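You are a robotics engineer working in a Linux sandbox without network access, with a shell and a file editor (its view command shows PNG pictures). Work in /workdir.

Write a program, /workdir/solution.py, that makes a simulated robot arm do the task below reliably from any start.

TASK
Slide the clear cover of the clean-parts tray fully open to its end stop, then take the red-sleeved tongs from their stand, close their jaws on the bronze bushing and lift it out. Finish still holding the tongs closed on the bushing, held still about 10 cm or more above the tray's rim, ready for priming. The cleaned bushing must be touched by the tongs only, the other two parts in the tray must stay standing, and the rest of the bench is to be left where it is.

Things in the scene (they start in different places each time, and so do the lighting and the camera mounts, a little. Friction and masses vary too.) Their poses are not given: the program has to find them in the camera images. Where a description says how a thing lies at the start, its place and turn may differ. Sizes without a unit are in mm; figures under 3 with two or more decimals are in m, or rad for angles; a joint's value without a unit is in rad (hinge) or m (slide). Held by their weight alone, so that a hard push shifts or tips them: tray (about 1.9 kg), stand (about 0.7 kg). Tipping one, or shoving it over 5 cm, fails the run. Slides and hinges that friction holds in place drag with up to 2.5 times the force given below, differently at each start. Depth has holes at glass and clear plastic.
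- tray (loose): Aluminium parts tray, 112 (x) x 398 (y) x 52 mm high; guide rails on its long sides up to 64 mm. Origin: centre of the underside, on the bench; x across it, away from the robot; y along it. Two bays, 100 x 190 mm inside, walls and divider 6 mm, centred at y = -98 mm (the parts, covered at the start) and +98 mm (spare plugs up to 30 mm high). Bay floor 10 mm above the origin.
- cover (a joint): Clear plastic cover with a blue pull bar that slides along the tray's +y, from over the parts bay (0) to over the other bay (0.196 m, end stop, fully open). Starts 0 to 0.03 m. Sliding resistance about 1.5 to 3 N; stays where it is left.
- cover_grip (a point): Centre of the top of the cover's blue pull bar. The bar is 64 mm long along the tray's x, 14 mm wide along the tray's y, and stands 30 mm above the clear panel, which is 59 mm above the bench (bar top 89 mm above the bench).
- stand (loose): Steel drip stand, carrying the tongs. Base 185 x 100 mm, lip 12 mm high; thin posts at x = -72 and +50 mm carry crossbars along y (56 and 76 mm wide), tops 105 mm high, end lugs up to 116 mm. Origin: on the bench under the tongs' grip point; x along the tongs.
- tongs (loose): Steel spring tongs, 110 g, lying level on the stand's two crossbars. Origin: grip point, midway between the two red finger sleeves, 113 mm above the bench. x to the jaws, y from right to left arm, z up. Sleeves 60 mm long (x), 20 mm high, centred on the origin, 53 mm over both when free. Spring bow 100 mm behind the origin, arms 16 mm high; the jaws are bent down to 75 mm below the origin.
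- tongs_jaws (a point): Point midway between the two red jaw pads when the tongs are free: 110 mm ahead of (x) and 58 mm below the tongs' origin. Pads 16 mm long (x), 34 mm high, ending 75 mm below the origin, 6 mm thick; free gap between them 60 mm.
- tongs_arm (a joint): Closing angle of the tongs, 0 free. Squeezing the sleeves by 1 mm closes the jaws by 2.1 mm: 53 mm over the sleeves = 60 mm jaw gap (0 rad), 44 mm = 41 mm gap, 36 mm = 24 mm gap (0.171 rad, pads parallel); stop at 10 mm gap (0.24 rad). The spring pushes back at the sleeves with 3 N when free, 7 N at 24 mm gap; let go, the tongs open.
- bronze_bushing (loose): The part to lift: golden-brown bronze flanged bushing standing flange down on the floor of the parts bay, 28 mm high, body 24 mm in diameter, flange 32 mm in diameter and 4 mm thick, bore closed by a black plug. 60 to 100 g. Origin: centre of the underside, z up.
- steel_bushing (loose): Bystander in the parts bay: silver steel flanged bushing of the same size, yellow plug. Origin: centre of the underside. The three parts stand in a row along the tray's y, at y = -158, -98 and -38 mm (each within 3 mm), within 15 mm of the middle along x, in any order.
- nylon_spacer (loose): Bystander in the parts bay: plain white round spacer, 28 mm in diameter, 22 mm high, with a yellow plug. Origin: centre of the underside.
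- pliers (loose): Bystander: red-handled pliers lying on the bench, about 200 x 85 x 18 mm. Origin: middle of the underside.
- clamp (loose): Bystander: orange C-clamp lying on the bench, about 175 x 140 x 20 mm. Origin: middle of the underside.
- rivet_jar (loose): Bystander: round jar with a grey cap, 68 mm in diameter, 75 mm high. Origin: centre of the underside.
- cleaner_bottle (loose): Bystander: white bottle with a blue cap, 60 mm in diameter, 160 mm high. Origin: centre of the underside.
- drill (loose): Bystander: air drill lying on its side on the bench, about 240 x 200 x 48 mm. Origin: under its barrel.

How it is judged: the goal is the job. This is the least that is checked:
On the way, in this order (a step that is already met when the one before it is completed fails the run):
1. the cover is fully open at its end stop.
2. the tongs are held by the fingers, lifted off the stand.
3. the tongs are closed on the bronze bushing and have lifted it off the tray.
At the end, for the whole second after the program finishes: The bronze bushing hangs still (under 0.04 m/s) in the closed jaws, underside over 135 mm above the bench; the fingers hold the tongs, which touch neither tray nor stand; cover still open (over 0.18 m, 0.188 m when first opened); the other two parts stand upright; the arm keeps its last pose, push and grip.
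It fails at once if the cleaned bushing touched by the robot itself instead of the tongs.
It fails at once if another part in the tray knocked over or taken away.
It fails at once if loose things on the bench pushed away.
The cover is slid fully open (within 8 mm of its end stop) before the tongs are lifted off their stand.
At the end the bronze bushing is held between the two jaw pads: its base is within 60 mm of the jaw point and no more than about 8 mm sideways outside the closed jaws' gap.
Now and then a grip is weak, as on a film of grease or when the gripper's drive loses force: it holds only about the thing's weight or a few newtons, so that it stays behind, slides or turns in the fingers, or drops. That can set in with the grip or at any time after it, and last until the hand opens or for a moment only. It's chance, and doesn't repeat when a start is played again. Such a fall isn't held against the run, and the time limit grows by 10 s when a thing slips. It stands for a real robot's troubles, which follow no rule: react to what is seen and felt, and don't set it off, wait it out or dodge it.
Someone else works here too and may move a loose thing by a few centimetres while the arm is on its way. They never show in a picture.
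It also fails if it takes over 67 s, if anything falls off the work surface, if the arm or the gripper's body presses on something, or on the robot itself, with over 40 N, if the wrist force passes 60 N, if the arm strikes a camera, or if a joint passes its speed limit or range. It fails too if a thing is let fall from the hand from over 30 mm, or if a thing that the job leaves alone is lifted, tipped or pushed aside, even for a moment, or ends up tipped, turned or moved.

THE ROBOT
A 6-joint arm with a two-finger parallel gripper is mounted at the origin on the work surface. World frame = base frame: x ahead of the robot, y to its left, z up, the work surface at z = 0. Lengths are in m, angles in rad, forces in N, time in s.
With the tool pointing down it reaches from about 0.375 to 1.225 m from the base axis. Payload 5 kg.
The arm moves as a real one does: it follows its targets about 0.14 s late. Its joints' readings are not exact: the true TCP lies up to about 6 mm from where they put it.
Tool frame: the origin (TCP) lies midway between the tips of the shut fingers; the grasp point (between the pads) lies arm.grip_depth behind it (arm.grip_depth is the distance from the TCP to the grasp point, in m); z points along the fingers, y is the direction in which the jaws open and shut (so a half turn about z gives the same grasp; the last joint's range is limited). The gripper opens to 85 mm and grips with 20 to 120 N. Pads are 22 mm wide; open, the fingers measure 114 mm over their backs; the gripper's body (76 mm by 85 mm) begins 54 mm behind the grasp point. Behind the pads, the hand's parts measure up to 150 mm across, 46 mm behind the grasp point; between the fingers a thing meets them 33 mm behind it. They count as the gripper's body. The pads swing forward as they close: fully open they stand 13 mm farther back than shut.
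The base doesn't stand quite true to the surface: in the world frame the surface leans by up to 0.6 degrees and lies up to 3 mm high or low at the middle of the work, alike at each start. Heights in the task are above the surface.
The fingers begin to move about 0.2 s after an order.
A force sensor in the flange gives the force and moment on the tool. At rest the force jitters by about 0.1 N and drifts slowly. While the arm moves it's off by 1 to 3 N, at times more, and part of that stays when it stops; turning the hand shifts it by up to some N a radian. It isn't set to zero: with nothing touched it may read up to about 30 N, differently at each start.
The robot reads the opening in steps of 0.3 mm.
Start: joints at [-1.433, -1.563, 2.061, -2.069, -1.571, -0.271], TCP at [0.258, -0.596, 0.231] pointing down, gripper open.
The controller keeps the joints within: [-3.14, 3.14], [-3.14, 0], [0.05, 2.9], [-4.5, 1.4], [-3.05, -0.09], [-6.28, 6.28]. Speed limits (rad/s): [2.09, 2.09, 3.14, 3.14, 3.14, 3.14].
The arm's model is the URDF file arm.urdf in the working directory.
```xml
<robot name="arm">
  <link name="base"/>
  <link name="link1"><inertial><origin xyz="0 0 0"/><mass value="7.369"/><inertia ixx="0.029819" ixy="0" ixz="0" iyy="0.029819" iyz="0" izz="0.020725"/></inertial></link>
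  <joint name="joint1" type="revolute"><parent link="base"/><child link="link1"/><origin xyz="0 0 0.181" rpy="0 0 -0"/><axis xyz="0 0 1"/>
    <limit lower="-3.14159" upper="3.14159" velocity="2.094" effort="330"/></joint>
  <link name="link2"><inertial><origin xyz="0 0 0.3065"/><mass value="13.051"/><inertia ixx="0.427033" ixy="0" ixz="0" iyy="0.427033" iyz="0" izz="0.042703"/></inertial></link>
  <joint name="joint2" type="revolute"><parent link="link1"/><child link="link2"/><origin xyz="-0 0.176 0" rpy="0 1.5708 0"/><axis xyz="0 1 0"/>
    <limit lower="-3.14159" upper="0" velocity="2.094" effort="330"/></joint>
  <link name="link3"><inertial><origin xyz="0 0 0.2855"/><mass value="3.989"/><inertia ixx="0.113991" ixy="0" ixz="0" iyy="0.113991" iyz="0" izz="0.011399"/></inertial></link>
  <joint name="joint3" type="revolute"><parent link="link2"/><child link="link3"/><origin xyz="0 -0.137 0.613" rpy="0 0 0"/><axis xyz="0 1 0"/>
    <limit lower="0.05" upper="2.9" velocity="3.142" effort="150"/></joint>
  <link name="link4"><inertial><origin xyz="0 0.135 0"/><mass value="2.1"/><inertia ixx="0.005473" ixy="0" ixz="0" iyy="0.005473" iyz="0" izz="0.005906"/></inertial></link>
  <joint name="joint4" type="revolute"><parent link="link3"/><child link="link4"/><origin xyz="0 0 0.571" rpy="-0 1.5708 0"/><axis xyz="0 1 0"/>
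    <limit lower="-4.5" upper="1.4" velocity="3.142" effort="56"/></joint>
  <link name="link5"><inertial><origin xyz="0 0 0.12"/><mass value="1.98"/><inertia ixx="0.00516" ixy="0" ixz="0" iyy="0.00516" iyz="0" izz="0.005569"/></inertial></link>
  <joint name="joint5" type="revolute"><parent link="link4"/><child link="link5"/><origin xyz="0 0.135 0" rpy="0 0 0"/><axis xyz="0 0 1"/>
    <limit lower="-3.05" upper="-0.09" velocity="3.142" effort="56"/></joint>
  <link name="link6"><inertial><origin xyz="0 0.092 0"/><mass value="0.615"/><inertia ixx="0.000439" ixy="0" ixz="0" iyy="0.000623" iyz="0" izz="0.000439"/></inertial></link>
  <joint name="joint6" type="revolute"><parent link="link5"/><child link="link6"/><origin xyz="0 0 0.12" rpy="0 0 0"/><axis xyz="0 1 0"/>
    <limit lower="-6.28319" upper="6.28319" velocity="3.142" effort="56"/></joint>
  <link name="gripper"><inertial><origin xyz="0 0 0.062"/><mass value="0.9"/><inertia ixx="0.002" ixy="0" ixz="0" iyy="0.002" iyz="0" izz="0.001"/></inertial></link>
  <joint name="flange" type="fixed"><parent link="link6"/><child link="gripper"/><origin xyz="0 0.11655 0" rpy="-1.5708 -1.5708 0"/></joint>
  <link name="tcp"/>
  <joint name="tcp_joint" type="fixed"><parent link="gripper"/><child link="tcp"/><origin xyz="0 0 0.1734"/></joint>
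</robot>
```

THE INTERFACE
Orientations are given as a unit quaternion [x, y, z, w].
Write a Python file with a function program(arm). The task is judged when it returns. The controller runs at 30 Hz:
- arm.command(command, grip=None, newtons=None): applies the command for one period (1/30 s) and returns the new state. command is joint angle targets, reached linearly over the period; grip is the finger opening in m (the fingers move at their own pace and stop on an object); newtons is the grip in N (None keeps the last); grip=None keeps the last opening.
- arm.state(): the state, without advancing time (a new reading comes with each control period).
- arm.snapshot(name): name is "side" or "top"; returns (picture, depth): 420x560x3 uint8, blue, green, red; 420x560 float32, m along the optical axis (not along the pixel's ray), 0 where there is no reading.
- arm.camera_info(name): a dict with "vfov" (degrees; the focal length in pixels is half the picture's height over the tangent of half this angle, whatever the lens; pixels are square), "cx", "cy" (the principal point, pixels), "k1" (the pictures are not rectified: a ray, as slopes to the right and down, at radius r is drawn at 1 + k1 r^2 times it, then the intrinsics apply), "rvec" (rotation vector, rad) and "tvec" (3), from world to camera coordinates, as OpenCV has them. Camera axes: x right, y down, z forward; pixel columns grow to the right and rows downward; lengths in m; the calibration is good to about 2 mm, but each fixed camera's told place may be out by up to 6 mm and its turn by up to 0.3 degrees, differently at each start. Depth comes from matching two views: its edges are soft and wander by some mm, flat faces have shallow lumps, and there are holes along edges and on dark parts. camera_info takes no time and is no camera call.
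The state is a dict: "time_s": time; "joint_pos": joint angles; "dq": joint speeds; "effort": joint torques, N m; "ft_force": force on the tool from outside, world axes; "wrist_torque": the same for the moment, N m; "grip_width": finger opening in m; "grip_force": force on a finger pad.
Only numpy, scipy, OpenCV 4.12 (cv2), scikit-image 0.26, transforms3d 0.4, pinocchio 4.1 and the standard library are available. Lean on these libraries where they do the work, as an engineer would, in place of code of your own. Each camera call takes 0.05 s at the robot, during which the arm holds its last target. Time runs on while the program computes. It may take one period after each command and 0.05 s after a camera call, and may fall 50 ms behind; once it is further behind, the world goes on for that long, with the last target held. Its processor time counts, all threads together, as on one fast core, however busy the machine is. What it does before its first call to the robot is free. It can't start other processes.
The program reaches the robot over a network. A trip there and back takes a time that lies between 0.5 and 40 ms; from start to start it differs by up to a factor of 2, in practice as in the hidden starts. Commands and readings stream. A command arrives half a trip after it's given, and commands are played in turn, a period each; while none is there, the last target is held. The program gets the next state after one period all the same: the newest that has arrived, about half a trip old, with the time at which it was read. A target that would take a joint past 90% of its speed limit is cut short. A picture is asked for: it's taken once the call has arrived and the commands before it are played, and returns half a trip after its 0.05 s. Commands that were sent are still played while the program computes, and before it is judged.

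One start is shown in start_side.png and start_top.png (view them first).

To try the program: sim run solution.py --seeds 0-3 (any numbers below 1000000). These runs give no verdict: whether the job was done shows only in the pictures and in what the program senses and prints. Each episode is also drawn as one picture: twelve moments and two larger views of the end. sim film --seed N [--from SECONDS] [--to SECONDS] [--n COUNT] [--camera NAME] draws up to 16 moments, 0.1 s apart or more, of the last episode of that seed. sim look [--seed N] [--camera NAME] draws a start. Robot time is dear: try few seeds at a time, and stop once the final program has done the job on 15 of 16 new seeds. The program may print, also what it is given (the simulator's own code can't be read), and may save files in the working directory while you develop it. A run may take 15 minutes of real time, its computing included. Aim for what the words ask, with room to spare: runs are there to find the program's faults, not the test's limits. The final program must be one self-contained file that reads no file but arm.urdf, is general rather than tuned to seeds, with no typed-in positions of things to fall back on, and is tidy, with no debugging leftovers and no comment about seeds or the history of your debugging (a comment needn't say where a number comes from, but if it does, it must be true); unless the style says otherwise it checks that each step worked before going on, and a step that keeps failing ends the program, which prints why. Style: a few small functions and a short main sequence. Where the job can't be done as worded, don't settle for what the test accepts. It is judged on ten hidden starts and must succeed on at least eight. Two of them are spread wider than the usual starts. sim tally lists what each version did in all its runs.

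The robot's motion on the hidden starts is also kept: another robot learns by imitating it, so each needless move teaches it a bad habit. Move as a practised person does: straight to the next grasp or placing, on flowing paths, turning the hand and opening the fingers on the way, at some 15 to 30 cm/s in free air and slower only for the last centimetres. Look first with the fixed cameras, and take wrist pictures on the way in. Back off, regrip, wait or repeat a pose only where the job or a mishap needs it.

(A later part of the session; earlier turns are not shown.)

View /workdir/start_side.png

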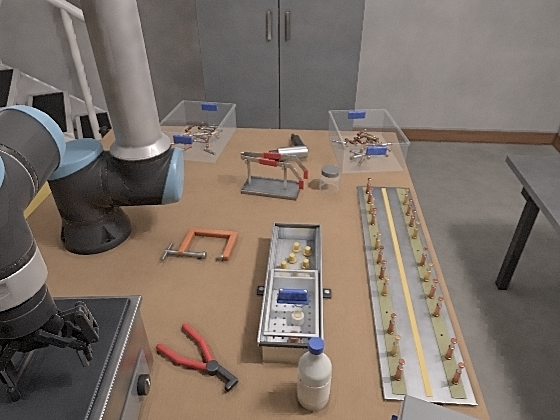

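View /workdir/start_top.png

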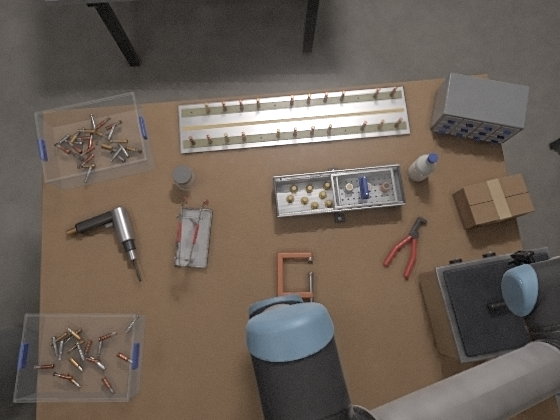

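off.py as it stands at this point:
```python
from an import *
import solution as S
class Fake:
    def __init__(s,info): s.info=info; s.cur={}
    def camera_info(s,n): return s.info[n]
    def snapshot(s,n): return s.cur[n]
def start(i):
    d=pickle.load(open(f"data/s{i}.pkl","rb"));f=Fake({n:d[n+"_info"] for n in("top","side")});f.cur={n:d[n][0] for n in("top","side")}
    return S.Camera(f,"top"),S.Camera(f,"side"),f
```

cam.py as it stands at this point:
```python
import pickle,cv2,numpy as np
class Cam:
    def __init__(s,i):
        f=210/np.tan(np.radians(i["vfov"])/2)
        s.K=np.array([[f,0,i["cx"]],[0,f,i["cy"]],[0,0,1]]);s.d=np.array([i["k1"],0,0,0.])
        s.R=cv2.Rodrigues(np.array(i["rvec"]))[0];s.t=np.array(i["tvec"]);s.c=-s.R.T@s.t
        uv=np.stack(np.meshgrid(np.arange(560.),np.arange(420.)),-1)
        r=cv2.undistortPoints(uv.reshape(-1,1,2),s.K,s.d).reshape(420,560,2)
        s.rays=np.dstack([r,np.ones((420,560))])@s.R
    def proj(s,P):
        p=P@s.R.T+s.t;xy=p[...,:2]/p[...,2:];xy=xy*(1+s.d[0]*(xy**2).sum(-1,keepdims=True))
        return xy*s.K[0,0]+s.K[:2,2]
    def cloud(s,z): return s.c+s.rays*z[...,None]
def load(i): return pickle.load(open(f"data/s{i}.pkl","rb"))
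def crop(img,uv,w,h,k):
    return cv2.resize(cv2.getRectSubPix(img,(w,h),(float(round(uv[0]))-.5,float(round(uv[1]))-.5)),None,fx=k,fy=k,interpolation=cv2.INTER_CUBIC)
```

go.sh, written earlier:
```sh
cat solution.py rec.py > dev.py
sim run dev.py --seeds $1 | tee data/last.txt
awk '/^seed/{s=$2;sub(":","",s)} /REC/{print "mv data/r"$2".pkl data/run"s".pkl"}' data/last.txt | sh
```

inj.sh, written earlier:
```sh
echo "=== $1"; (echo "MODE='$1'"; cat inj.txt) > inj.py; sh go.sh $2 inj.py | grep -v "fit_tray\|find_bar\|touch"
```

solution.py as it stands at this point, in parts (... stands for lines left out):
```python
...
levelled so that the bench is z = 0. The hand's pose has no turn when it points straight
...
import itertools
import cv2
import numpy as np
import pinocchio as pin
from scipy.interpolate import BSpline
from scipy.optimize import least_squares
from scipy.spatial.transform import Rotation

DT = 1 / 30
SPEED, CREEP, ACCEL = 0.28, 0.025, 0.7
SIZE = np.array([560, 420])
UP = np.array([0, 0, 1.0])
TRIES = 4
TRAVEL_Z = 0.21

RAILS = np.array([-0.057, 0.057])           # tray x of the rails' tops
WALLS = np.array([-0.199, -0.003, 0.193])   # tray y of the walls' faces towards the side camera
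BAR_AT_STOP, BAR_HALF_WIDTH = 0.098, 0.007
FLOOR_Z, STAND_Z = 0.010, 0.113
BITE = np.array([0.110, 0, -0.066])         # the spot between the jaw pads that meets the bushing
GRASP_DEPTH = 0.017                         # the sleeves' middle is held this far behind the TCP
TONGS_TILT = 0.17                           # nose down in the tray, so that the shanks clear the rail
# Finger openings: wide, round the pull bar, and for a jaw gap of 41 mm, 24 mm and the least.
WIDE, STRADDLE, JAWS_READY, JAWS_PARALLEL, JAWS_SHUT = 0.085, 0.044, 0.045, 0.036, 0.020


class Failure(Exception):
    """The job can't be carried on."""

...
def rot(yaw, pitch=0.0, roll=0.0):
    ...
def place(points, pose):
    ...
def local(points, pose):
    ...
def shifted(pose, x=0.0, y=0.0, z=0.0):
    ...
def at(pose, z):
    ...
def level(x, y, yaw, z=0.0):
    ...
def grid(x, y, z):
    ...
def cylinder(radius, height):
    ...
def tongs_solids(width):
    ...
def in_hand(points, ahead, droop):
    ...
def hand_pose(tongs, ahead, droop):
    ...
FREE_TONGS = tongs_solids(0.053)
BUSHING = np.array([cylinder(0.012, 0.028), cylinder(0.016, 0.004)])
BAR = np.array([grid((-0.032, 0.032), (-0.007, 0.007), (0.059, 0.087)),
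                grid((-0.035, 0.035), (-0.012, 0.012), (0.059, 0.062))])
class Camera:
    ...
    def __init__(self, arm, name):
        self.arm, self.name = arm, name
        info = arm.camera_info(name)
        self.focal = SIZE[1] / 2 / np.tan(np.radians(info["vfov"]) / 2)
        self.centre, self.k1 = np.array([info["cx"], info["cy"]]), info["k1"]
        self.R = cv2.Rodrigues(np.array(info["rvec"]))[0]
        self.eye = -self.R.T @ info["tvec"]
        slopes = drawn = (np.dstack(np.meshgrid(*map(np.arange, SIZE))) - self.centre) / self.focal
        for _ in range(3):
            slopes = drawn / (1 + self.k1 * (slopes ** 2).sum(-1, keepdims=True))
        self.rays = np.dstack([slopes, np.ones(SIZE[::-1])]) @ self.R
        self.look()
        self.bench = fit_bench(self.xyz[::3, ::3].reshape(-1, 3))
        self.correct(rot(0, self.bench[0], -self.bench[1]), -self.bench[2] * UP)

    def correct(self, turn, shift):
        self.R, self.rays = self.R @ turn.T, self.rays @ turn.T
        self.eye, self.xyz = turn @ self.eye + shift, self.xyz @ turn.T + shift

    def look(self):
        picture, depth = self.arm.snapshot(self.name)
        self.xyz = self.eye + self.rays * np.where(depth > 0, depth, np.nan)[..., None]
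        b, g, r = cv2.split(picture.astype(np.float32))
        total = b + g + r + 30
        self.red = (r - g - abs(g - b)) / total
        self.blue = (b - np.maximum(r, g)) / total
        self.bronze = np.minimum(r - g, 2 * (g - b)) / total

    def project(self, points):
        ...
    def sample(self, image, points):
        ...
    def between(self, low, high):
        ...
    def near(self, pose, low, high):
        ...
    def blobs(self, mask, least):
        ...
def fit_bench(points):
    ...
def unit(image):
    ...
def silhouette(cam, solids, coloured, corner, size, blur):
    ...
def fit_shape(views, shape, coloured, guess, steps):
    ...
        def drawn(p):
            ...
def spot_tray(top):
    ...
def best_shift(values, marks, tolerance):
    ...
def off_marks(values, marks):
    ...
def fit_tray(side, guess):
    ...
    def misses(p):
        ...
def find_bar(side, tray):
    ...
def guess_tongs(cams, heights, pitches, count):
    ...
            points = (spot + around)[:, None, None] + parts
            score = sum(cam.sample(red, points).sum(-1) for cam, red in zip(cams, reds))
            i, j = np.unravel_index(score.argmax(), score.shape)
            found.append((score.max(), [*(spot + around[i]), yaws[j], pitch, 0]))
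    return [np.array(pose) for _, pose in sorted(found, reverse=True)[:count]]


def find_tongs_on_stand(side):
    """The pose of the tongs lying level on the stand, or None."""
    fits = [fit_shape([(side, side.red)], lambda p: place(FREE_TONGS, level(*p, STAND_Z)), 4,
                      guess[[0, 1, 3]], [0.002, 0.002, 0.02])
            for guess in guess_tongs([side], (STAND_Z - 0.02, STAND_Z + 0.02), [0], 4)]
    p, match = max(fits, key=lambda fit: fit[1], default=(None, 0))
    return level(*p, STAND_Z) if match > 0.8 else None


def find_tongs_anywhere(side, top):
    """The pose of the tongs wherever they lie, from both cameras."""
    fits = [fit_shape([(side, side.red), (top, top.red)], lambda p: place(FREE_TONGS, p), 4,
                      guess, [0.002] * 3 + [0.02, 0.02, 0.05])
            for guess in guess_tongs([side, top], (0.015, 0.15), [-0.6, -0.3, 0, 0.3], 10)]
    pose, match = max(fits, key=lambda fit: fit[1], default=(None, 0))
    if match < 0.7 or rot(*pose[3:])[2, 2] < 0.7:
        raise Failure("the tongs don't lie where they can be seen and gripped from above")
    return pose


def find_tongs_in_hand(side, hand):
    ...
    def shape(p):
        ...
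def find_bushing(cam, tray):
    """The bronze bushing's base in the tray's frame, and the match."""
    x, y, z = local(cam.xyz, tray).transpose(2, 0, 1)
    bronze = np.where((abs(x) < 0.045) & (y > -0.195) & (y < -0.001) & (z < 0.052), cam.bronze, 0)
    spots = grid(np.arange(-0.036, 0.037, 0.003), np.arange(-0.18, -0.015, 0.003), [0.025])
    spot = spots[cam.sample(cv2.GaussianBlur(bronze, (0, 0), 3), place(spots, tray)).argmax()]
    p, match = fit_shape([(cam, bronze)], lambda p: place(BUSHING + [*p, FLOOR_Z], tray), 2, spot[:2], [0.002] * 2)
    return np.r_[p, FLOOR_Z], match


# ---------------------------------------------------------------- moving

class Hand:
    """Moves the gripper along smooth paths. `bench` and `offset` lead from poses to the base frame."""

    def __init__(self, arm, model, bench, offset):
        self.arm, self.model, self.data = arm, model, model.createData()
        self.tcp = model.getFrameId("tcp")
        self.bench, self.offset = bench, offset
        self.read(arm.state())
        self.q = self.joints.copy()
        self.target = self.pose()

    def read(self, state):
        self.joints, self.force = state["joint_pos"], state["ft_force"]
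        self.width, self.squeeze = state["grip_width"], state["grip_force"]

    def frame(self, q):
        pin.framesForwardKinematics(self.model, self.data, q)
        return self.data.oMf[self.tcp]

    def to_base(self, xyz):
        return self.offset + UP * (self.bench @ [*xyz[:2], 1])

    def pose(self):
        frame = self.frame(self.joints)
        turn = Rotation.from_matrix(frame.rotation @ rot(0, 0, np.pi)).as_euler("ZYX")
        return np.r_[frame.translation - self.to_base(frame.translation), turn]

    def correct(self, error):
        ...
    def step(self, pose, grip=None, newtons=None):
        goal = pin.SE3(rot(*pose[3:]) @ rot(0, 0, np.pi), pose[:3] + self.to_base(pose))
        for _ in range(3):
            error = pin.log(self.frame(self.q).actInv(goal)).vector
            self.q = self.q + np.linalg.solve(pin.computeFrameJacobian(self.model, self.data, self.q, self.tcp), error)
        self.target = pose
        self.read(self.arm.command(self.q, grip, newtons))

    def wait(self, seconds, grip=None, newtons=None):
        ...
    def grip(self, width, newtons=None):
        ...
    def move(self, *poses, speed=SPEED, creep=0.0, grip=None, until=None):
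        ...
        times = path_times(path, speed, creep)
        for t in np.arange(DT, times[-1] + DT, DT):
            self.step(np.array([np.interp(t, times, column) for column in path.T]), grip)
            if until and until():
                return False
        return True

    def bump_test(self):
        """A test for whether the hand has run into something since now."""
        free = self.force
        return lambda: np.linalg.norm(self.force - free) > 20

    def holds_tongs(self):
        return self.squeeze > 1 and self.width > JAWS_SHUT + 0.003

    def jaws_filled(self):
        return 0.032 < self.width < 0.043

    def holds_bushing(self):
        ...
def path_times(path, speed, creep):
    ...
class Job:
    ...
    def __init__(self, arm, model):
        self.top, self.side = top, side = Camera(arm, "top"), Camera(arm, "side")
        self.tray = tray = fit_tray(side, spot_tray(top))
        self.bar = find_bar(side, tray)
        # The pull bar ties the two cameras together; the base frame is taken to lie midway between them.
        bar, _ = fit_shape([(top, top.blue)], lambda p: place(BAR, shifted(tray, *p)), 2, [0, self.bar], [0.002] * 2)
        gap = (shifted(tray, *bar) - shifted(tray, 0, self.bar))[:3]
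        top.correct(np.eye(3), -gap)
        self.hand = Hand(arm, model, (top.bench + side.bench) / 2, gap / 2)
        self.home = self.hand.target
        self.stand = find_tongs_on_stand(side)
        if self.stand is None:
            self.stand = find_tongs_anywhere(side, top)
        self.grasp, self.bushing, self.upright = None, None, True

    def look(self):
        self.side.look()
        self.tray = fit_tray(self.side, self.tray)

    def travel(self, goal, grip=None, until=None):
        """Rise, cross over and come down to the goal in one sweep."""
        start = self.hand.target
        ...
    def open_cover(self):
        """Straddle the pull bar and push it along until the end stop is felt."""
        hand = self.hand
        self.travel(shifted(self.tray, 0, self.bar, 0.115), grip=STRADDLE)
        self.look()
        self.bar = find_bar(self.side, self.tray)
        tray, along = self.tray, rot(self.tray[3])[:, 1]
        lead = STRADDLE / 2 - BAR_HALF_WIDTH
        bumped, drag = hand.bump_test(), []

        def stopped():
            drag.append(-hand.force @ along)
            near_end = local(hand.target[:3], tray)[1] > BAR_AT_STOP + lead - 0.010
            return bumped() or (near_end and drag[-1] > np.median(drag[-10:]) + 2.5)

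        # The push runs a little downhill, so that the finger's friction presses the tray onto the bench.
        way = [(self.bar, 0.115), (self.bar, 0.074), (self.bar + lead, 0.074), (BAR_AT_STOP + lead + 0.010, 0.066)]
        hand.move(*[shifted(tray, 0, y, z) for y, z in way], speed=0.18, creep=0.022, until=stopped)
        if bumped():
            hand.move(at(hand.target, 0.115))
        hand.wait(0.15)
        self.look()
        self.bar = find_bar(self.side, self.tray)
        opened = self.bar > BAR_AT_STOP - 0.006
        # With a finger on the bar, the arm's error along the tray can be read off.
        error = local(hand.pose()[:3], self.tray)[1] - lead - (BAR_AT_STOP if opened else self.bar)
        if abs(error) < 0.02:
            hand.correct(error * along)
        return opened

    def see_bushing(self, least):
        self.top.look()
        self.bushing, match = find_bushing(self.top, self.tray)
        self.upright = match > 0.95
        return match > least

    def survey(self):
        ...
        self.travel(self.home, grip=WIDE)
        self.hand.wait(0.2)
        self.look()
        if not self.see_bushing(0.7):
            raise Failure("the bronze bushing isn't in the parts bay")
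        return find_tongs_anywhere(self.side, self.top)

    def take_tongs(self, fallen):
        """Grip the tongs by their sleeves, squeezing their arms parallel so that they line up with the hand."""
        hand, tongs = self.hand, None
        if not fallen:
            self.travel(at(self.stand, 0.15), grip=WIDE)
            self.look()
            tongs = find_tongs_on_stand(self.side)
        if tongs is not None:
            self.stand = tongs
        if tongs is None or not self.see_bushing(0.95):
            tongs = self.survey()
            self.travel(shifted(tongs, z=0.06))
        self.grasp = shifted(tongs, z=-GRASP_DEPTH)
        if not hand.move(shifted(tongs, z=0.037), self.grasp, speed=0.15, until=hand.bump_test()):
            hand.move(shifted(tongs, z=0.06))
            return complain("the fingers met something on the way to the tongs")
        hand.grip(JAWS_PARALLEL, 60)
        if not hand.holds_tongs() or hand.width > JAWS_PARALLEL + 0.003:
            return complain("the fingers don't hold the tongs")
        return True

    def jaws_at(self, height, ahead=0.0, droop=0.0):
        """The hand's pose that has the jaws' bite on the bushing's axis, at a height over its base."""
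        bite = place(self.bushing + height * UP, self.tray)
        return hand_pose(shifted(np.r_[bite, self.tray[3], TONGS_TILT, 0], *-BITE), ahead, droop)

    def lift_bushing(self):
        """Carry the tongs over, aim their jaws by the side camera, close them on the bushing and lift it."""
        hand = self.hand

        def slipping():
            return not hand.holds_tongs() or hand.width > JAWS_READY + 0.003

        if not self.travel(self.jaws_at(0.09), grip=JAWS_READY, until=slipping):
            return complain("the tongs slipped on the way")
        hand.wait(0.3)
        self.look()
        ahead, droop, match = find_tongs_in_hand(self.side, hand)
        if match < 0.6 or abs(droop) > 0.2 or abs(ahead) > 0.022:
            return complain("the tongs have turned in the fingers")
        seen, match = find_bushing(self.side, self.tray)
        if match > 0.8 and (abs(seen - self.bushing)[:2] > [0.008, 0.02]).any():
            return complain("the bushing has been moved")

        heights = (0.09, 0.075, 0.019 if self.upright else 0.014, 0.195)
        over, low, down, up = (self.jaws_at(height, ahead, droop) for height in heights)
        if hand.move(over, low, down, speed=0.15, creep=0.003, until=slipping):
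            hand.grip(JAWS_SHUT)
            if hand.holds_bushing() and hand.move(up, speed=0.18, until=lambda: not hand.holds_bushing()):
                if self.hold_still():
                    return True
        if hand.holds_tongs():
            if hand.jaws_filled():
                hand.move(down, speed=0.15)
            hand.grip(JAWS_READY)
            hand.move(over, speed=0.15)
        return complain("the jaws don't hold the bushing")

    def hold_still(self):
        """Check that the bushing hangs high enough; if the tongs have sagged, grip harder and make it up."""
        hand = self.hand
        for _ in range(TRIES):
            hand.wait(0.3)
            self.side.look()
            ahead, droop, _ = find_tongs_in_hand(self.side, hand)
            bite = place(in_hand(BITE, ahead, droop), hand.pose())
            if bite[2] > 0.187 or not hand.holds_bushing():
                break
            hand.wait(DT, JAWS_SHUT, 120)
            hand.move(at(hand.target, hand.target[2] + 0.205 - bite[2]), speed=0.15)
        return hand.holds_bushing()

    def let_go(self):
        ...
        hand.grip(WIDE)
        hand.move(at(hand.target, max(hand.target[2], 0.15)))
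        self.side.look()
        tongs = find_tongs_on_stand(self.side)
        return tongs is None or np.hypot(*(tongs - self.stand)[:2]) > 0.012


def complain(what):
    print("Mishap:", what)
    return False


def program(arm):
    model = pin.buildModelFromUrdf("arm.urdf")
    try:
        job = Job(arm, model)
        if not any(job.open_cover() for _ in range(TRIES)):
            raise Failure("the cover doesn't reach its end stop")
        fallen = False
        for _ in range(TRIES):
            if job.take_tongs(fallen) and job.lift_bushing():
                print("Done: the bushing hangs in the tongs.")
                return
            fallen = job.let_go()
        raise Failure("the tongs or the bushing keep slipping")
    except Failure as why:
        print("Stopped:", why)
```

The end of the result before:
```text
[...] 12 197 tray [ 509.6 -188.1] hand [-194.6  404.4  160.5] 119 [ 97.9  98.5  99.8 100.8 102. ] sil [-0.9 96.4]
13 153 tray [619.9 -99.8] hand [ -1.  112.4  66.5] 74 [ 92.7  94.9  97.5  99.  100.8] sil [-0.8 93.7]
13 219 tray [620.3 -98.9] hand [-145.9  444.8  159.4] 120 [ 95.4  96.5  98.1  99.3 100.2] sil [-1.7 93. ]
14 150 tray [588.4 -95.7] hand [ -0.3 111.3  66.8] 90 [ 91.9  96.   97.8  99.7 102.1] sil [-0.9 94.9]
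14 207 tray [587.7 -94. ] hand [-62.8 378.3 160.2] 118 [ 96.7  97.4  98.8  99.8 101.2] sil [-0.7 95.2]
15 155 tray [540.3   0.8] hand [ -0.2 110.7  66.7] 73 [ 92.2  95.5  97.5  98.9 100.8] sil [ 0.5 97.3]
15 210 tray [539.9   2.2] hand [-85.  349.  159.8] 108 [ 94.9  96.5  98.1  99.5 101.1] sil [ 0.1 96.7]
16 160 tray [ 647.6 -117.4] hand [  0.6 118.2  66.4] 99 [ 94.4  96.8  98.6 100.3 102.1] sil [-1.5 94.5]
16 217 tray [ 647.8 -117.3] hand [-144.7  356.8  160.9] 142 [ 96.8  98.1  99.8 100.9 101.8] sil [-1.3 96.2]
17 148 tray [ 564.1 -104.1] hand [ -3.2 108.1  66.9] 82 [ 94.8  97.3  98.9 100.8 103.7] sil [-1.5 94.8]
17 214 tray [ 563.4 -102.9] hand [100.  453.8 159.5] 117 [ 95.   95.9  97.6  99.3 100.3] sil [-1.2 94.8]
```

```bash
cd /workdir; python3 - <<'E'
s=open("solution.py").read()
def rep(a,b):
    global s
    assert s.count(a)==1,a
    s=s.replace(a,b)
rep("GRASP_DEPTH = 0.017 ","GRASP_DEPTH = 0.023 ")
rep('''        self.bench = fit_bench(self.xyz[::3, ::3].reshape(-1, 3))
        self.correct(rot(0, self.bench[0], -self.bench[1]), -self.bench[2] * UP)''','''        a, b, c = fit_bench(self.xyz[::3, ::3].reshape(-1, 3))
        self.correct(rot(0, a, -b), -c * UP)''')
rep("`bench` and `offset` lead from poses to the base frame.","`offset` leads from a pose's place to the base frame.")
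rep("arm, model, bench, offset):","arm, model, offset):")
rep("self.bench, self.offset = bench, offset","self.offset = offset")
rep('''    def to_base(self, xyz):
        return self.offset + UP * (self.bench @ [*xyz[:2], 1])

''',"")
rep("self.to_base(frame.translation)","self.offset")
rep("self.to_base(pose)","self.offset")
rep("Hand(arm, model, (top.bench + side.bench) / 2, gap / 2)","Hand(arm, model, gap / 2)")
rep('''        return lambda: np.linalg.norm(self.force - free) > 20
''','''        return lambda: np.linalg.norm(self.force - free) > 15

    def lower(self, *poses, speed):
        """Like move(), but give way and return False on running into something."""
        if self.move(*poses, speed=speed, creep=0.003, until=self.bump_test()):
            return True
        self.step(self.pose())
        return False
''')
rep('''        bumped, drag = hand.bump_test(), []

        def stopped():
            drag.append(-hand.force @ along)
            near_end = local(hand.target[:3], tray)[1] > BAR_AT_STOP + lead - 0.010
            return bumped() or (near_end and drag[-1] > np.median(drag[-10:]) + 2.5)
''','''        feel_from = max(BAR_AT_STOP - 0.010, self.bar + 0.025) + lead
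        free, drag = hand.force, []

        def grounded():
            return hand.force[2] - free[2] > 15

        def stopped():
            drag.append(-hand.force @ along)
            near_end = local(hand.target[:3], tray)[1] > feel_from
            return grounded() or (near_end and drag[-1] > np.median(drag[-10:]) + 2.5)
''')
rep("(self.bar, 0.074), (self.bar + lead, 0.074), (BAR_AT_STOP + lead + 0.010, 0.066)","(self.bar, 0.075), (self.bar + lead, 0.075), (BAR_AT_STOP + lead + 0.010, 0.068)")
rep('''        if bumped():
            hand.move(at(hand.target, 0.115))
''','''        if grounded():
            hand.offset = hand.offset + 0.005 * UP
''')
rep('''    def bump_test(self):
        """A test for whether the hand has run into something since now."""
        free = self.force
        return lambda: np.linalg.norm(self.force - free) > 15

''','')
rep('''        if self.move(*poses, speed=speed, creep=0.003, until=self.bump_test()):''','''        free = self.force
        if self.move(*poses, speed=speed, creep=0.003, until=lambda: np.linalg.norm(self.force - free) > 15):''')
rep("hand.move(shifted(tongs, z=0.037), self.grasp, speed=0.15, until=hand.bump_test())","hand.lower(shifted(tongs, z=0.037), self.grasp, speed=0.15)")
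rep('''        bite = place(self.bushing + height * UP, self.tray)
''','''        x, y, z = self.bushing
        bite = place(np.array([x, np.clip(y, -0.163, -0.033), z + height]), self.tray)   # clear of the walls
''')
rep('''            hand.grip(JAWS_SHUT)
            if hand.holds_bushing() and hand.move(up, speed=0.18, until=lambda: not hand.holds_bushing()):
                if self.hold_still():
                    return True
''','''            if self.raise_bushing(up) or self.raise_bushing(up):
                return True
''')
a=s.index("    def hold_still");b=s.index("def complain")
s=s[:a]+'''    def raise_bushing(self, up):
        """Squeeze, lift, and check the jaws' height; if the tongs have sagged, grip harder and make it up."""
        hand = self.hand
        hand.grip(JAWS_SHUT)
        for _ in range(TRIES):
            if not (hand.holds_bushing() and hand.move(up, speed=0.18, until=lambda: not hand.holds_bushing())):
                break
            hand.wait(0.3)
            self.side.look()
            ahead, droop, _ = find_tongs_in_hand(self.side, hand)
            height = place(in_hand(BITE, ahead, droop), hand.pose())[2]
            hand.wait(DT, JAWS_SHUT, None if height > 0.187 else 120)
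            if height > 0.187:
                return hand.holds_bushing()
            up = at(up, up[2] + 0.205 - height)
        return False

    def put_back(self):
        """Lay the tongs on the stand. If they droop they meet the front crossbar first, which levels them."""
        hand = self.hand
        if not self.travel(at(self.stand, TRAVEL_Z), grip=JAWS_PARALLEL, until=lambda: not hand.holds_tongs()):
            return
        hand.wait(0.3)
        self.side.look()
        ahead, droop, _ = find_tongs_in_hand(self.side, hand)
        dip = np.clip(droop, 0, 0.55)
        nose_first = shifted(shifted(self.stand, *FRONT_CROSSBAR) + [0, 0, 0, 0, dip, 0], *-FRONT_CROSSBAR)
        touch, rest = hand_pose(nose_first, ahead, droop), hand_pose(self.stand, ahead, droop - dip)
        if hand.lower(at(touch, TRAVEL_Z), at(touch, 0.19), touch, speed=0.1):
            hand.lower(rest, speed=0.05)

    def let_go(self):
        """Free the hand for a new grip. Returns whether the tongs lie somewhere other than on the stand."""
        hand = self.hand
        if hand.holds_tongs() and np.linalg.norm((hand.target - self.grasp)[:3]) > 0.012:
            self.put_back()
        hand.grip(WIDE)
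        hand.move(at(hand.target, max(hand.target[2], 0.15)))
        self.side.look()
        tongs = find_tongs_on_stand(self.side)
        return tongs is None or np.hypot(*(tongs - self.stand)[:2]) > 0.012


'''+s[b:]
rep("GRASP_DEPTH = 0.023","FRONT_CROSSBAR = np.array([0.050, 0, -0.008])   # its top, in the frame of the tongs lying on it\nGRASP_DEPTH = 0.023")
open("solution.py","w").write(s)
E
sed -i 's/| grep -v "fit_tray.*//' inj.sh
cat >> inj.txt <<'E'
_rb=Job.raise_bushing
def _r(s,up):
    s.hand.wait(.15);s.side.look();return _rb(s,up)
Job.raise_bushing=_r
E
sh go.sh 1; sh inj.sh drop55 4;  sh inj.sh pivot 8| grep -v "fit_tray\|find_bar"; sh inj.sh bush0.15 7| grep -v "fit_tray\|find_bar"
```

```text
seed 1: ran (15.97 s, 0.07 s of it while the program computed)
  peaks (forces smoothed over 0.04 s; joint_speed as a share of its limit): {'wrist_N': 13.35, 'joint_speed': 0.28}
  printed:
      fit_tray side [0.5766, -0.1108, 0.0, -0.3301, 0.0, 0.0]
      find_bar side -0.0886
      find_tongs_on_stand side [0.5118, 0.3567, 0.113, -0.306, 0.0, 0.0]
      fit_tray side [0.5772, -0.1116, 0.0, -0.3368, 0.0, 0.0]
      find_bar side -0.0874
      fit_tray side [0.5775, -0.1083, 0.0, -0.3264, 0.0, 0.0]
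      find_bar side 0.0987
      touch [-0.0008 -0.0022 -0.    ]
      fit_tray side [0.5777, -0.1073, 0.0, -0.3265, 0.0, 0.0]
      find_tongs_on_stand side [0.5118, 0.3569, 0.113, -0.3054, 0.0, 0.0]
      find_bushing top [-0.0039, -0.0954, 0.01, 0.986]
      fit_tray side [0.5778, -0.107, 0.0, -0.3272, 0.0, 0.0]
      find_tongs_in_hand side [-0.0018, 0.0263, 0.9538]
      find_bushing side [-0.0017, -0.1001, 0.01, 0.9678]
      find_tongs_in_hand side [0.0003, 0.052, 0.9223]
    Done: the bushing hangs in the tongs.
    REC 110603 t=14.6
seed 1 drawn, picture: /workdir/pics/film_35_1.png
1 run
=== drop55
seed 4: ran (25.57 s, 0.52 s of it while the program computed)
  peaks (forces smoothed over 0.04 s; joint_speed as a share of its limit): {'wrist_N': 14.29, 'joint_speed': 0.5}
  printed:
      fit_tray side [0.5534, -0.1278, 0.0, -0.0007, 0.0, 0.0]
      find_bar side -0.0783
      find_tongs_on_stand side [0.4682, 0.2931, 0.113, 0.0157, 0.0, 0.0]
      fit_tray side [0.5536, -0.1289, 0.0, 0.0016, 0.0, 0.0]
      find_bar side -0.0776
      fit_tray side [0.5533, -0.123, 0.0, 0.0024, 0.0, 0.0]
      find_bar side 0.0957
      touch [-0.      0.0009  0.    ]
    take False 5.033333333333333
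      fit_tray side [0.5527, -0.122, 0.0, 0.0028, 0.0, 0.0]
      find_tongs_on_stand side [0.4684, 0.2929, 0.113, 0.02, 0.0, 0.0]
      find_bushing top [-0.014, -0.156, 0.01, 0.9852]
    Mishap: the tongs slipped on the way
      find_tongs_on_stand side None
    take True 11.166666666666666
      fit_tray side [0.5531, -0.1229, 0.0, 0.0064, 0.0, 0.0]
      find_bushing top [-0.0146, -0.1546, 0.01, 0.9565]
      find_tongs_anywhere side [0.4182, -0.1566, 0.046, -0.2437, -0.5024, 0.1244]
      fit_tray side [0.5531, -0.1228, 0.0, 0.0016, 0.0, 0.0]
      find_tongs_in_hand side [0.006, 0.0903, 0.9438]
      find_bushing side [-0.014, -0.148, 0.01, 0.8722]
      find_tongs_in_hand side [0.0068, -0.0021, 0.9537]
    Done: the bushing hangs in the tongs.
    REC 583989 t=24.2
seed 4 drawn, picture: /workdir/pics/film_36_4.png
1 run
=== pivot
seed 8: ran (44.19 s, 0.95 s of it while the program computed)
  peaks (forces smoothed over 0.04 s; joint_speed as a share of its limit): {'wrist_N': 25.06, 'joint_speed': 0.43}
  printed:
      find_tongs_on_stand side [0.4946, 0.2743, 0.113, -0.3974, 0.0, 0.0]
      touch [0.0004 0.0046 0.    ]
    take False 5.166666666666667
      find_tongs_on_stand side [0.4948, 0.2757, 0.113, -0.4062, 0.0, 0.0]
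      find_bushing top [-0.0006, -0.0988, 0.01, 0.9781]
      find_tongs_in_hand side [0.0263, 1.0085, 0.8478]
    Mishap: the tongs have turned in the fingers
      find_tongs_in_hand side [0.0365, 1.0457, 0.811]
      find_tongs_on_stand side [0.4912, 0.2589, 0.113, -0.7315, 0.0, 0.0]
    take True 18.266666666666666
      find_bushing top [-0.0008, -0.099, 0.01, 0.9842]
      find_tongs_anywhere side [0.4908, 0.2768, 0.1023, -0.5586, 0.2574, 0.1019]
      find_tongs_in_hand side [-0.0024, 0.4466, 0.9115]
    Mishap: the tongs have turned in the fingers
      find_tongs_in_hand side [-0.0023, 0.4404, 0.9838]
      find_tongs_on_stand side None
    take True 36.36666666666667
      find_bushing top [-0.0009, -0.099, 0.01, 0.9841]
    Stopped: the tongs don't lie where they can be seen and gripped from above
    REC 525295 t=42.9
seed 8 drawn, picture: /workdir/pics/film_37_8.png
1 run
=== bush0.15
seed 7: stopped at 67.00 s: out of time (67.0 s, 0.49 s of it while the program computed)
  peaks (forces smoothed over 0.04 s; joint_speed as a share of its limit): {'wrist_N': 15.8, 'joint_speed': 0.35}
  printed:
      find_tongs_on_stand side [0.5126, 0.4062, 0.113, -0.5359, 0.0, 0.0]
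      touch [-0.0001  0.0007  0.    ]
    take False 4.733333333333333
      find_tongs_on_stand side [0.5127, 0.4062, 0.113, -0.5353, 0.0, 0.0]
      find_bushing top [-0.0148, -0.0975, 0.01, 0.9842]
      find_tongs_in_hand side [0.0032, 0.0902, 0.929]
      find_bushing side [-0.0147, -0.1008, 0.01, 0.9736]
    Mishap: the jaws don't hold the bushing
      find_tongs_in_hand side [-0.0023, 0.1221, 0.9808]
      find_tongs_on_stand side [0.5122, 0.3983, 0.113, -0.5209, 0.0, 0.0]
    take False 22.733333333333334
      find_tongs_on_stand side [0.5124, 0.3982, 0.113, -0.5221, 0.0, 0.0]
      find_bushing top [-0.0247, -0.0692, 0.01, 0.9592]
      find_tongs_in_hand side [0.0024, 0.0874, 0.9313]
      find_bushing side [-0.0257, -0.0669, 0.01, 0.9314]
    Mishap: the jaws don't hold the bushing
      find_tongs_in_hand side [-0.0022, -0.0349, 0.9782]
      find_tongs_on_stand side [0.511, 0.3908, 0.113, -0.5018, 0.0, 0.0]
    take False 37.2
      find_tongs_on_stand side [0.511, 0.3906, 0.113, -0.503, 0.0, 0.0]
      find_bushing top [-0.0289, -0.0672, 0.01, 0.9506]
      find_tongs_in_hand side [0.0039, 0.0981, 0.9297]
      find_bushing side [-0.0296, -0.0644, 0.01, 0.9693]
    Mishap: the jaws don't hold the bushing
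      find_tongs_in_hand side [-0.0016, -0.0225, 0.9749]
      find_tongs_on_stand side [0.5103, 0.3744, 0.113, -0.2548, 0.0, 0.0]
    take True 51.7
      find_bushing top [-0.0252, -0.0606, 0.01, 0.9679]
      find_tongs_anywhere side [0.5122, 0.3831, 0.1092, -0.2709, 0.0016, 0.0456]
seed 7 drawn, picture: /workdir/pics/film_38_7.png
1 run
```

```bash
cd /workdir; cat > an11.py <<'E'
from off import *
from cam import crop
def strip(s,pts):
    r=load(s);f=Fake(r["info"]);f.cur={n:x for n,k,x in r["snaps"][:2]};C=S.Camera(f,"side")
    sn=[x for x in r["snaps"] if x[0]=="side"];print([k for n,k,x in sn])
    return [crop(sn[j][2][0],C.project(np.array(p)),110,100,3) for j,p in pts]
st=(.5,.275,.12)
T=strip(8,[(4,(.52,-.17,.13))]+[(j,st) for j in(5,6,7)]+[(8,(.52,-.17,.13))]+[(j,st) for j in(9,10,11)])+strip(4,[(5,(.47,-.18,.05)),(6,(.5,-.28,.1)),(7,(.5,-.28,.06)),(8,(.5,-.28,.22))])
cv2.imwrite("pics/a.png",np.vstack([np.hstack(T[k:k+4]) for k in(0,4,8)]))
E
python3 an11.py; cp pics/film_38_7.png pics/f.png
```

View /workdir/pics/a.png

View /workdir/pics/f.png

```text
[0, 80, 155, 211, 357, 437, 548, 677, 921, 1001, 1091, 1219]
[0, 76, 151, 212, 335, 413, 592, 623, 681]
```

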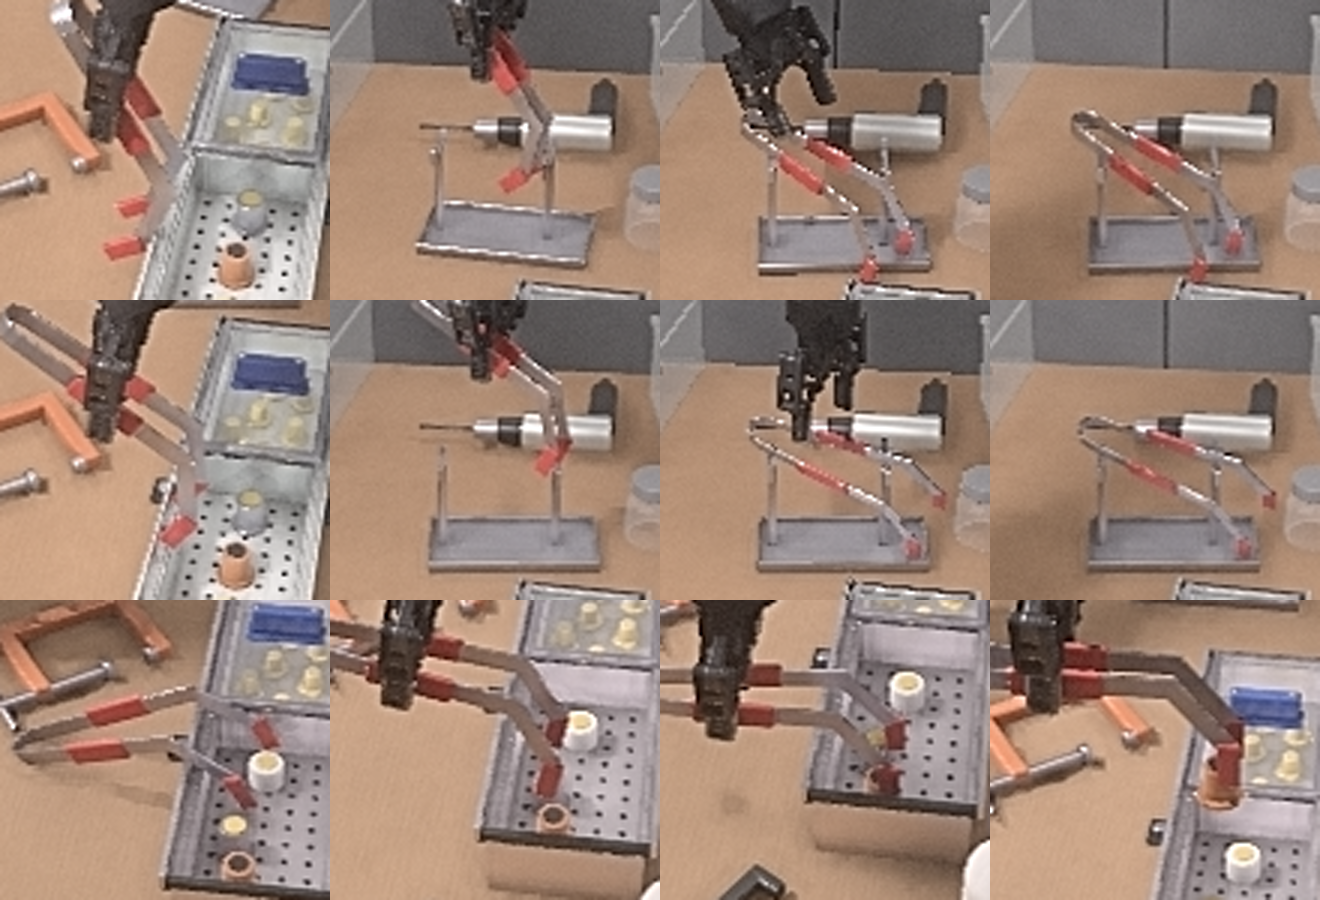

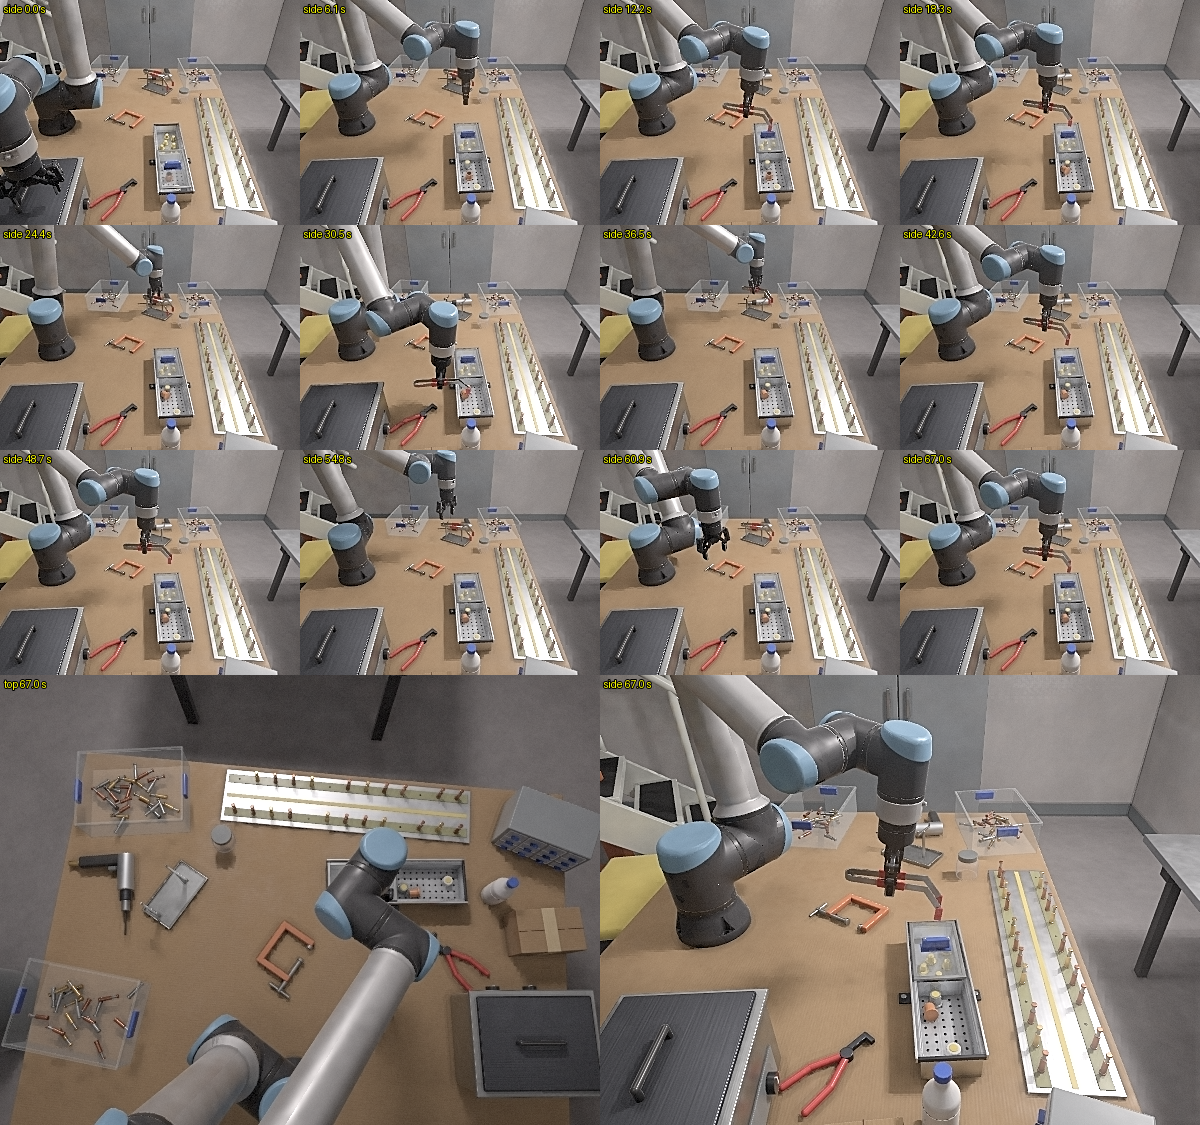

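```bash
cd /workdir; python3 - <<'E'
s=open("solution.py").read()
def rep(a,b):
    global s
    assert s.count(a)==1,a
    s=s.replace(a,b)
def between(a,b,new):
    global s
    i=s.index(a);j=s.index(b,i);s=s[:i]+new+s[j:]
between("def find_tongs_on_stand","def find_tongs_anywhere",'''def fit_level_tongs(cam, guess):
    p, match = fit_shape([(cam, cam.red)], lambda p: place(FREE_TONGS, level(*p, STAND_Z)), 4,
                         guess[[0, 1, 3]], [0.002, 0.002, 0.02])
    return level(*p, STAND_Z), match


def find_tongs_on_stand(side):
    """The pose of the tongs lying level on the stand, or None."""
    guesses = guess_tongs([side], (STAND_Z - 0.02, STAND_Z + 0.02), [0], 4)
    pose, match = max((fit_level_tongs(side, guess) for guess in guesses), key=lambda fit: fit[1], default=(None, 0))
    return pose if match > 0.8 else None


''')
between("        self.stand = find_tongs_on_stand(side)","    def look(self):\n        self.side.look()",'''        # At the stand the side camera's view is flat, so its readings there get a correction from above.
        tongs = find_tongs_on_stand(side)
        from_side, _ = fit_level_tongs(side, find_tongs_anywhere(side, top) if tongs is None else tongs)
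        self.stand, _ = fit_level_tongs(top, from_side)
        self.stand_shift = (self.stand - from_side) * [1, 1, 0, 0.5, 0, 0]
        self.grasp, self.bushing, self.bite_height = None, None, 0.019

''')
rep("        self.upright = match > 0.95\n","")
rep('''    def see_bushing(self, least):''','''    def see_tongs(self):
        tongs = find_tongs_on_stand(self.side)
        return None if tongs is None else tongs + self.stand_shift

    def see_bushing(self, least):''')
between("    def take_tongs","    def lift_bushing",'''    def reach_tongs(self):
        """Bring the open hand over the stand, see the tongs and the bushing afresh, and return the tongs' pose."""
        self.travel(at(self.stand, OVER_TONGS_Z), grip=WIDE)
        self.look()
        tongs = self.see_tongs()
        if tongs is None or not self.see_bushing(0.93):
            tongs = level(*self.survey()[[0, 1, 3]], STAND_Z)
            self.travel(at(tongs, OVER_TONGS_Z))
        return tongs

    def take_tongs(self, tongs, wary):
        """Grip the tongs by their sleeves, squeezing their arms parallel so that they line up with the hand."""
        hand = self.hand
        self.grasp = shifted(tongs, z=-GRASP_DEPTH)
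        if not hand.lower(shifted(tongs, z=OVER_TONGS_Z - STAND_Z), self.grasp, speed=0.15):
            hand.move(shifted(tongs, z=0.06))
            return complain("the fingers met something on the way to the tongs")
        free = hand.force
        hand.grip(JAWS_PARALLEL, 60)
        if not hand.holds_tongs() or hand.width > JAWS_PARALLEL + 0.003:
            return complain("the fingers don't hold the tongs")
        # The closing pads swing down along the sleeves, and their friction shows as a push on the stand.
        if wary and hand.force[2] - free[2] < 4:
            return complain("the fingers slip on the sleeves")
        return True

    def jaws_at(self, height, ahead=0.0, droop=0.0):
        """The hand's pose that has the jaws' bite on the bushing's axis, at a height over its base."""
        x, y, z = self.bushing
        y = np.clip(y, -0.163, -0.033)                   # the pads stay inside the bay's ends
        tilt = np.interp(x, [-0.03, -0.018], [0.45, 0.17])   # nose down, so that the shanks clear the rail
        bite = place(np.array([x, y, z + height]), self.tray)
        return hand_pose(shifted(np.r_[bite, self.tray[3], tilt, 0], *-BITE), ahead, droop)

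''')
rep("TONGS_TILT = 0.17                           # nose down in the tray, so that the shanks clear the rail\n","")
rep("TRAVEL_Z = 0.21","TRAVEL_Z, OVER_TONGS_Z = 0.21, 0.15")
rep("TRIES = 4","TRIES, LAST_TRY_S = 4, 55")
rep('''        heights = (0.09, 0.075, 0.019 if self.upright else 0.014, 0.195)
        over, low, down, up = (self.jaws_at(height, ahead, droop) for height in heights)''','''        over, low, down, up = (self.jaws_at(height, ahead, droop) for height in (0.09, 0.075, self.bite_height, 0.195))''')
rep('''                return True
        if hand.holds_tongs():''','''                return True
            self.bite_height = 0.014   # from now on it may lie on its side
        if hand.holds_tongs():''')
between("    def let_go","def complain",'''    def start_over(self):
        """After a mishap, get the tongs back on their stand, from the hand or from where they fell, and let go."""
        hand = self.hand
        carrying = hand.holds_tongs() and np.linalg.norm((hand.target - self.grasp)[:3]) > 0.012
        for _ in range(TRIES):
            if carrying:
                self.put_back()
            hand.grip(WIDE)
            hand.move(at(hand.target, max(hand.target[2], OVER_TONGS_Z)))
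            self.side.look()
            tongs = self.see_tongs()
            if tongs is not None and (abs(tongs - self.stand)[[0, 1, 3]] < [0.012, 0.012, 0.12]).all():
                return
            tongs = self.survey()
            if abs(tongs[2] - STAND_Z) < 0.008 and abs(tongs[4:]).max() < 0.1:
                self.stand = level(*tongs[[0, 1, 3]], STAND_Z)
                return
            self.travel(shifted(tongs, z=0.06))
            carrying = self.take_tongs(tongs, wary=False)
        raise Failure("the tongs can't be got back on their stand")


''')
between("        fallen = False","    except Failure",'''        tongs = job.stand = job.reach_tongs()
        for attempt in range(1, TRIES + 1):
            if job.take_tongs(tongs, wary=attempt == 1) and job.lift_bushing():
                print("Done: the bushing hangs in the tongs.")
                return
            if attempt == TRIES or arm.state()["time_s"] > LAST_TRY_S:
                raise Failure("the tongs keep failing to lift the bushing")
            job.start_over()
            tongs = job.reach_tongs()
''')
open("solution.py","w").write(s)

s=open("inj.txt").read()
a=s.index("def _t(");b=s.index("def _o(")
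s=s[:a]+'''def _t(s,tongs,wary):
    print("take",_S["t"]/30)
    if MODE.startswith("pivot") and not _S["done"]:
        _S["done"]=True;tongs=tongs-[0,0,0,0,float(MODE[5:]),0]
    return _tt(s,tongs,wary)
_rt=Job.reach_tongs
def _r2(s):
    if MODE=="moved": s.stand=s.stand+[.03,-.035,0,.2,0,0]
    return _rt(s)
Job.reach_tongs=_r2
'''+s[b:]
open("inj.txt","w").write(s)
E
cat >> tr_.py <<'E'
_g=Hand.grip
def _gg(s,*a):
    f=s.force;_g(s,*a);print("  grip",a,"%.1f mm %.1f N dFz %.1f"%(s.width*1e3,s.squeeze,(s.force-f)[2]))
Hand.grip=_gg
E
F='fit_tray\|find_bar\|touch\|drawn\|printed\|1 run'
sh inj.sh drop55 4 | grep -v "$F";  sh inj.sh pivot0.45 8| grep -v "$F"; sh inj.sh drop18 7| grep -v "$F"; sh inj.sh drop42 14| grep -v "$F"
```

```text
=== drop55
seed 4: ran (34.12 s, 0.57 s of it while the program computed)
  peaks (forces smoothed over 0.04 s; joint_speed as a share of its limit): {'wrist_N': 32.21, 'joint_speed': 0.47}
      find_tongs_on_stand side [0.4682, 0.2931, 0.113, 0.0157, 0.0, 0.0]
      find_tongs_on_stand side [0.4685, 0.2928, 0.113, 0.0243, 0.0, 0.0]
      find_bushing top [-0.0147, -0.156, 0.01, 0.9871]
    take 7.0
      grip (0.036, 60) 36.3 mm 8.1 N dFz 11.7
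    Mishap: the tongs slipped on the way
      grip (0.085,) 85.0 mm 0.0 N dFz -0.8
      find_tongs_on_stand side None
      find_bushing top [-0.0153, -0.1539, 0.01, 0.9626]
      find_tongs_anywhere side [0.4251, -0.1496, 0.0419, -0.1381, -0.4548, 0.0574]
    take 16.2
      grip (0.036, 60) 36.9 mm 47.4 N dFz 16.7
      find_tongs_in_hand side [0.0037, 0.0429, 0.9627]
      grip (0.085,) 85.0 mm 0.0 N dFz 1.1
      find_tongs_on_stand side [0.4721, 0.2907, 0.113, 0.0469, 0.0, 0.0]
      find_tongs_on_stand side [0.4718, 0.2929, 0.113, 0.0421, 0.0, 0.0]
      find_bushing top [-0.0148, -0.1554, 0.01, 0.9626]
    take 23.4
      grip (0.036, 60) 36.0 mm 7.9 N dFz 11.7
      find_tongs_in_hand side [-0.0016, 0.0473, 0.9669]
      find_bushing side [-0.0147, -0.1481, 0.01, 0.8246]
      grip (0.02,) 34.6 mm 59.5 N dFz 1.3
      find_tongs_in_hand side [-0.0002, -0.0181, 0.9562]
    Done: the bushing hangs in the tongs.
    REC 583989 t=32.8
=== pivot0.45
seed 8: ran (26.99 s, 0.09 s of it while the program computed)
  peaks (forces smoothed over 0.04 s; joint_speed as a share of its limit): {'wrist_N': 11.47, 'joint_speed': 0.35}
      find_tongs_on_stand side [0.4946, 0.2743, 0.113, -0.3974, 0.0, 0.0]
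      find_tongs_on_stand side [0.4947, 0.275, 0.113, -0.4021, 0.0, 0.0]
      find_bushing top [0.0011, -0.0994, 0.01, 0.9751]
    take 7.033333333333333
      grip (0.036, 60) 36.0 mm 7.9 N dFz 10.0
      find_tongs_in_hand side [0.0016, 0.4925, 0.9397]
    Mishap: the tongs have turned in the fingers
      find_tongs_in_hand side [0.0021, 0.4949, 0.9864]
      grip (0.085,) 85.0 mm 0.0 N dFz -0.9
      find_tongs_on_stand side [0.4953, 0.2755, 0.113, -0.4166, 0.0, 0.0]
      find_tongs_on_stand side [0.4953, 0.2759, 0.113, -0.4176, 0.0, 0.0]
      find_bushing top [-0.0004, -0.099, 0.01, 0.9797]
    take 17.4
      grip (0.036, 60) 36.0 mm 7.9 N dFz 11.5
      find_tongs_in_hand side [-0.0024, 0.0314, 0.9395]
      find_bushing side [-0.0018, -0.1029, 0.01, 0.9673]
      grip (0.02,) 34.9 mm 59.6 N dFz 1.8
      find_tongs_in_hand side [0.0003, 0.0645, 0.9568]
    Done: the bushing hangs in the tongs.
    REC 525295 t=25.7
=== drop18
seed 7: ran (29.49 s, 1.02 s of it while the program computed)
  peaks (forces smoothed over 0.04 s; joint_speed as a share of its limit): {'wrist_N': 29.0, 'joint_speed': 0.37}
      find_tongs_on_stand side [0.5126, 0.4062, 0.113, -0.5359, 0.0, 0.0]
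      find_tongs_on_stand side [0.5127, 0.4062, 0.113, -0.5369, 0.0, 0.0]
      find_bushing top [-0.0148, -0.0978, 0.01, 0.983]
    take 7.6
      grip (0.036, 60) 36.3 mm 8.7 N dFz 14.5
    Mishap: the tongs slipped on the way
      grip (0.085,) 85.0 mm 0.0 N dFz 0.5
      find_tongs_on_stand side None
      find_bushing top [-0.0148, -0.0976, 0.01, 0.9816]
      find_tongs_anywhere side [0.5435, 0.403, 0.0925, -0.0666, -0.08, -0.5656]
    take 19.366666666666667
    Mishap: the fingers met something on the way to the tongs
      grip (0.085,) 85.0 mm 0.0 N dFz -1.3
      find_tongs_on_stand side None
      find_bushing top [-0.0151, -0.0978, 0.01, 0.9854]
    Stopped: the tongs don't lie where they can be seen and gripped from above
    REC 173061 t=28.2
=== drop42
seed 14: ran (16.03 s, 0.52 s of it while the program computed)
  peaks (forces smoothed over 0.04 s; joint_speed as a share of its limit): {'wrist_N': 12.86, 'joint_speed': 0.28}
      find_tongs_on_stand side [0.474, 0.2767, 0.113, 0.3186, 0.0, 0.0]
      find_tongs_on_stand side [0.4739, 0.2766, 0.113, 0.317, 0.0, 0.0]
      find_bushing top [0.0008, -0.0367, 0.01, 0.9646]
    take 6.9
      grip (0.036, 60) 36.3 mm 8.3 N dFz 13.1
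    Mishap: the tongs slipped on the way
      grip (0.085,) 85.0 mm 0.0 N dFz -0.5
      find_tongs_on_stand side None
      find_bushing top [0.0012, -0.0363, 0.01, 0.9633]
    Stopped: the tongs don't lie where they can be seen and gripped from above
    REC 636123 t=14.7
```

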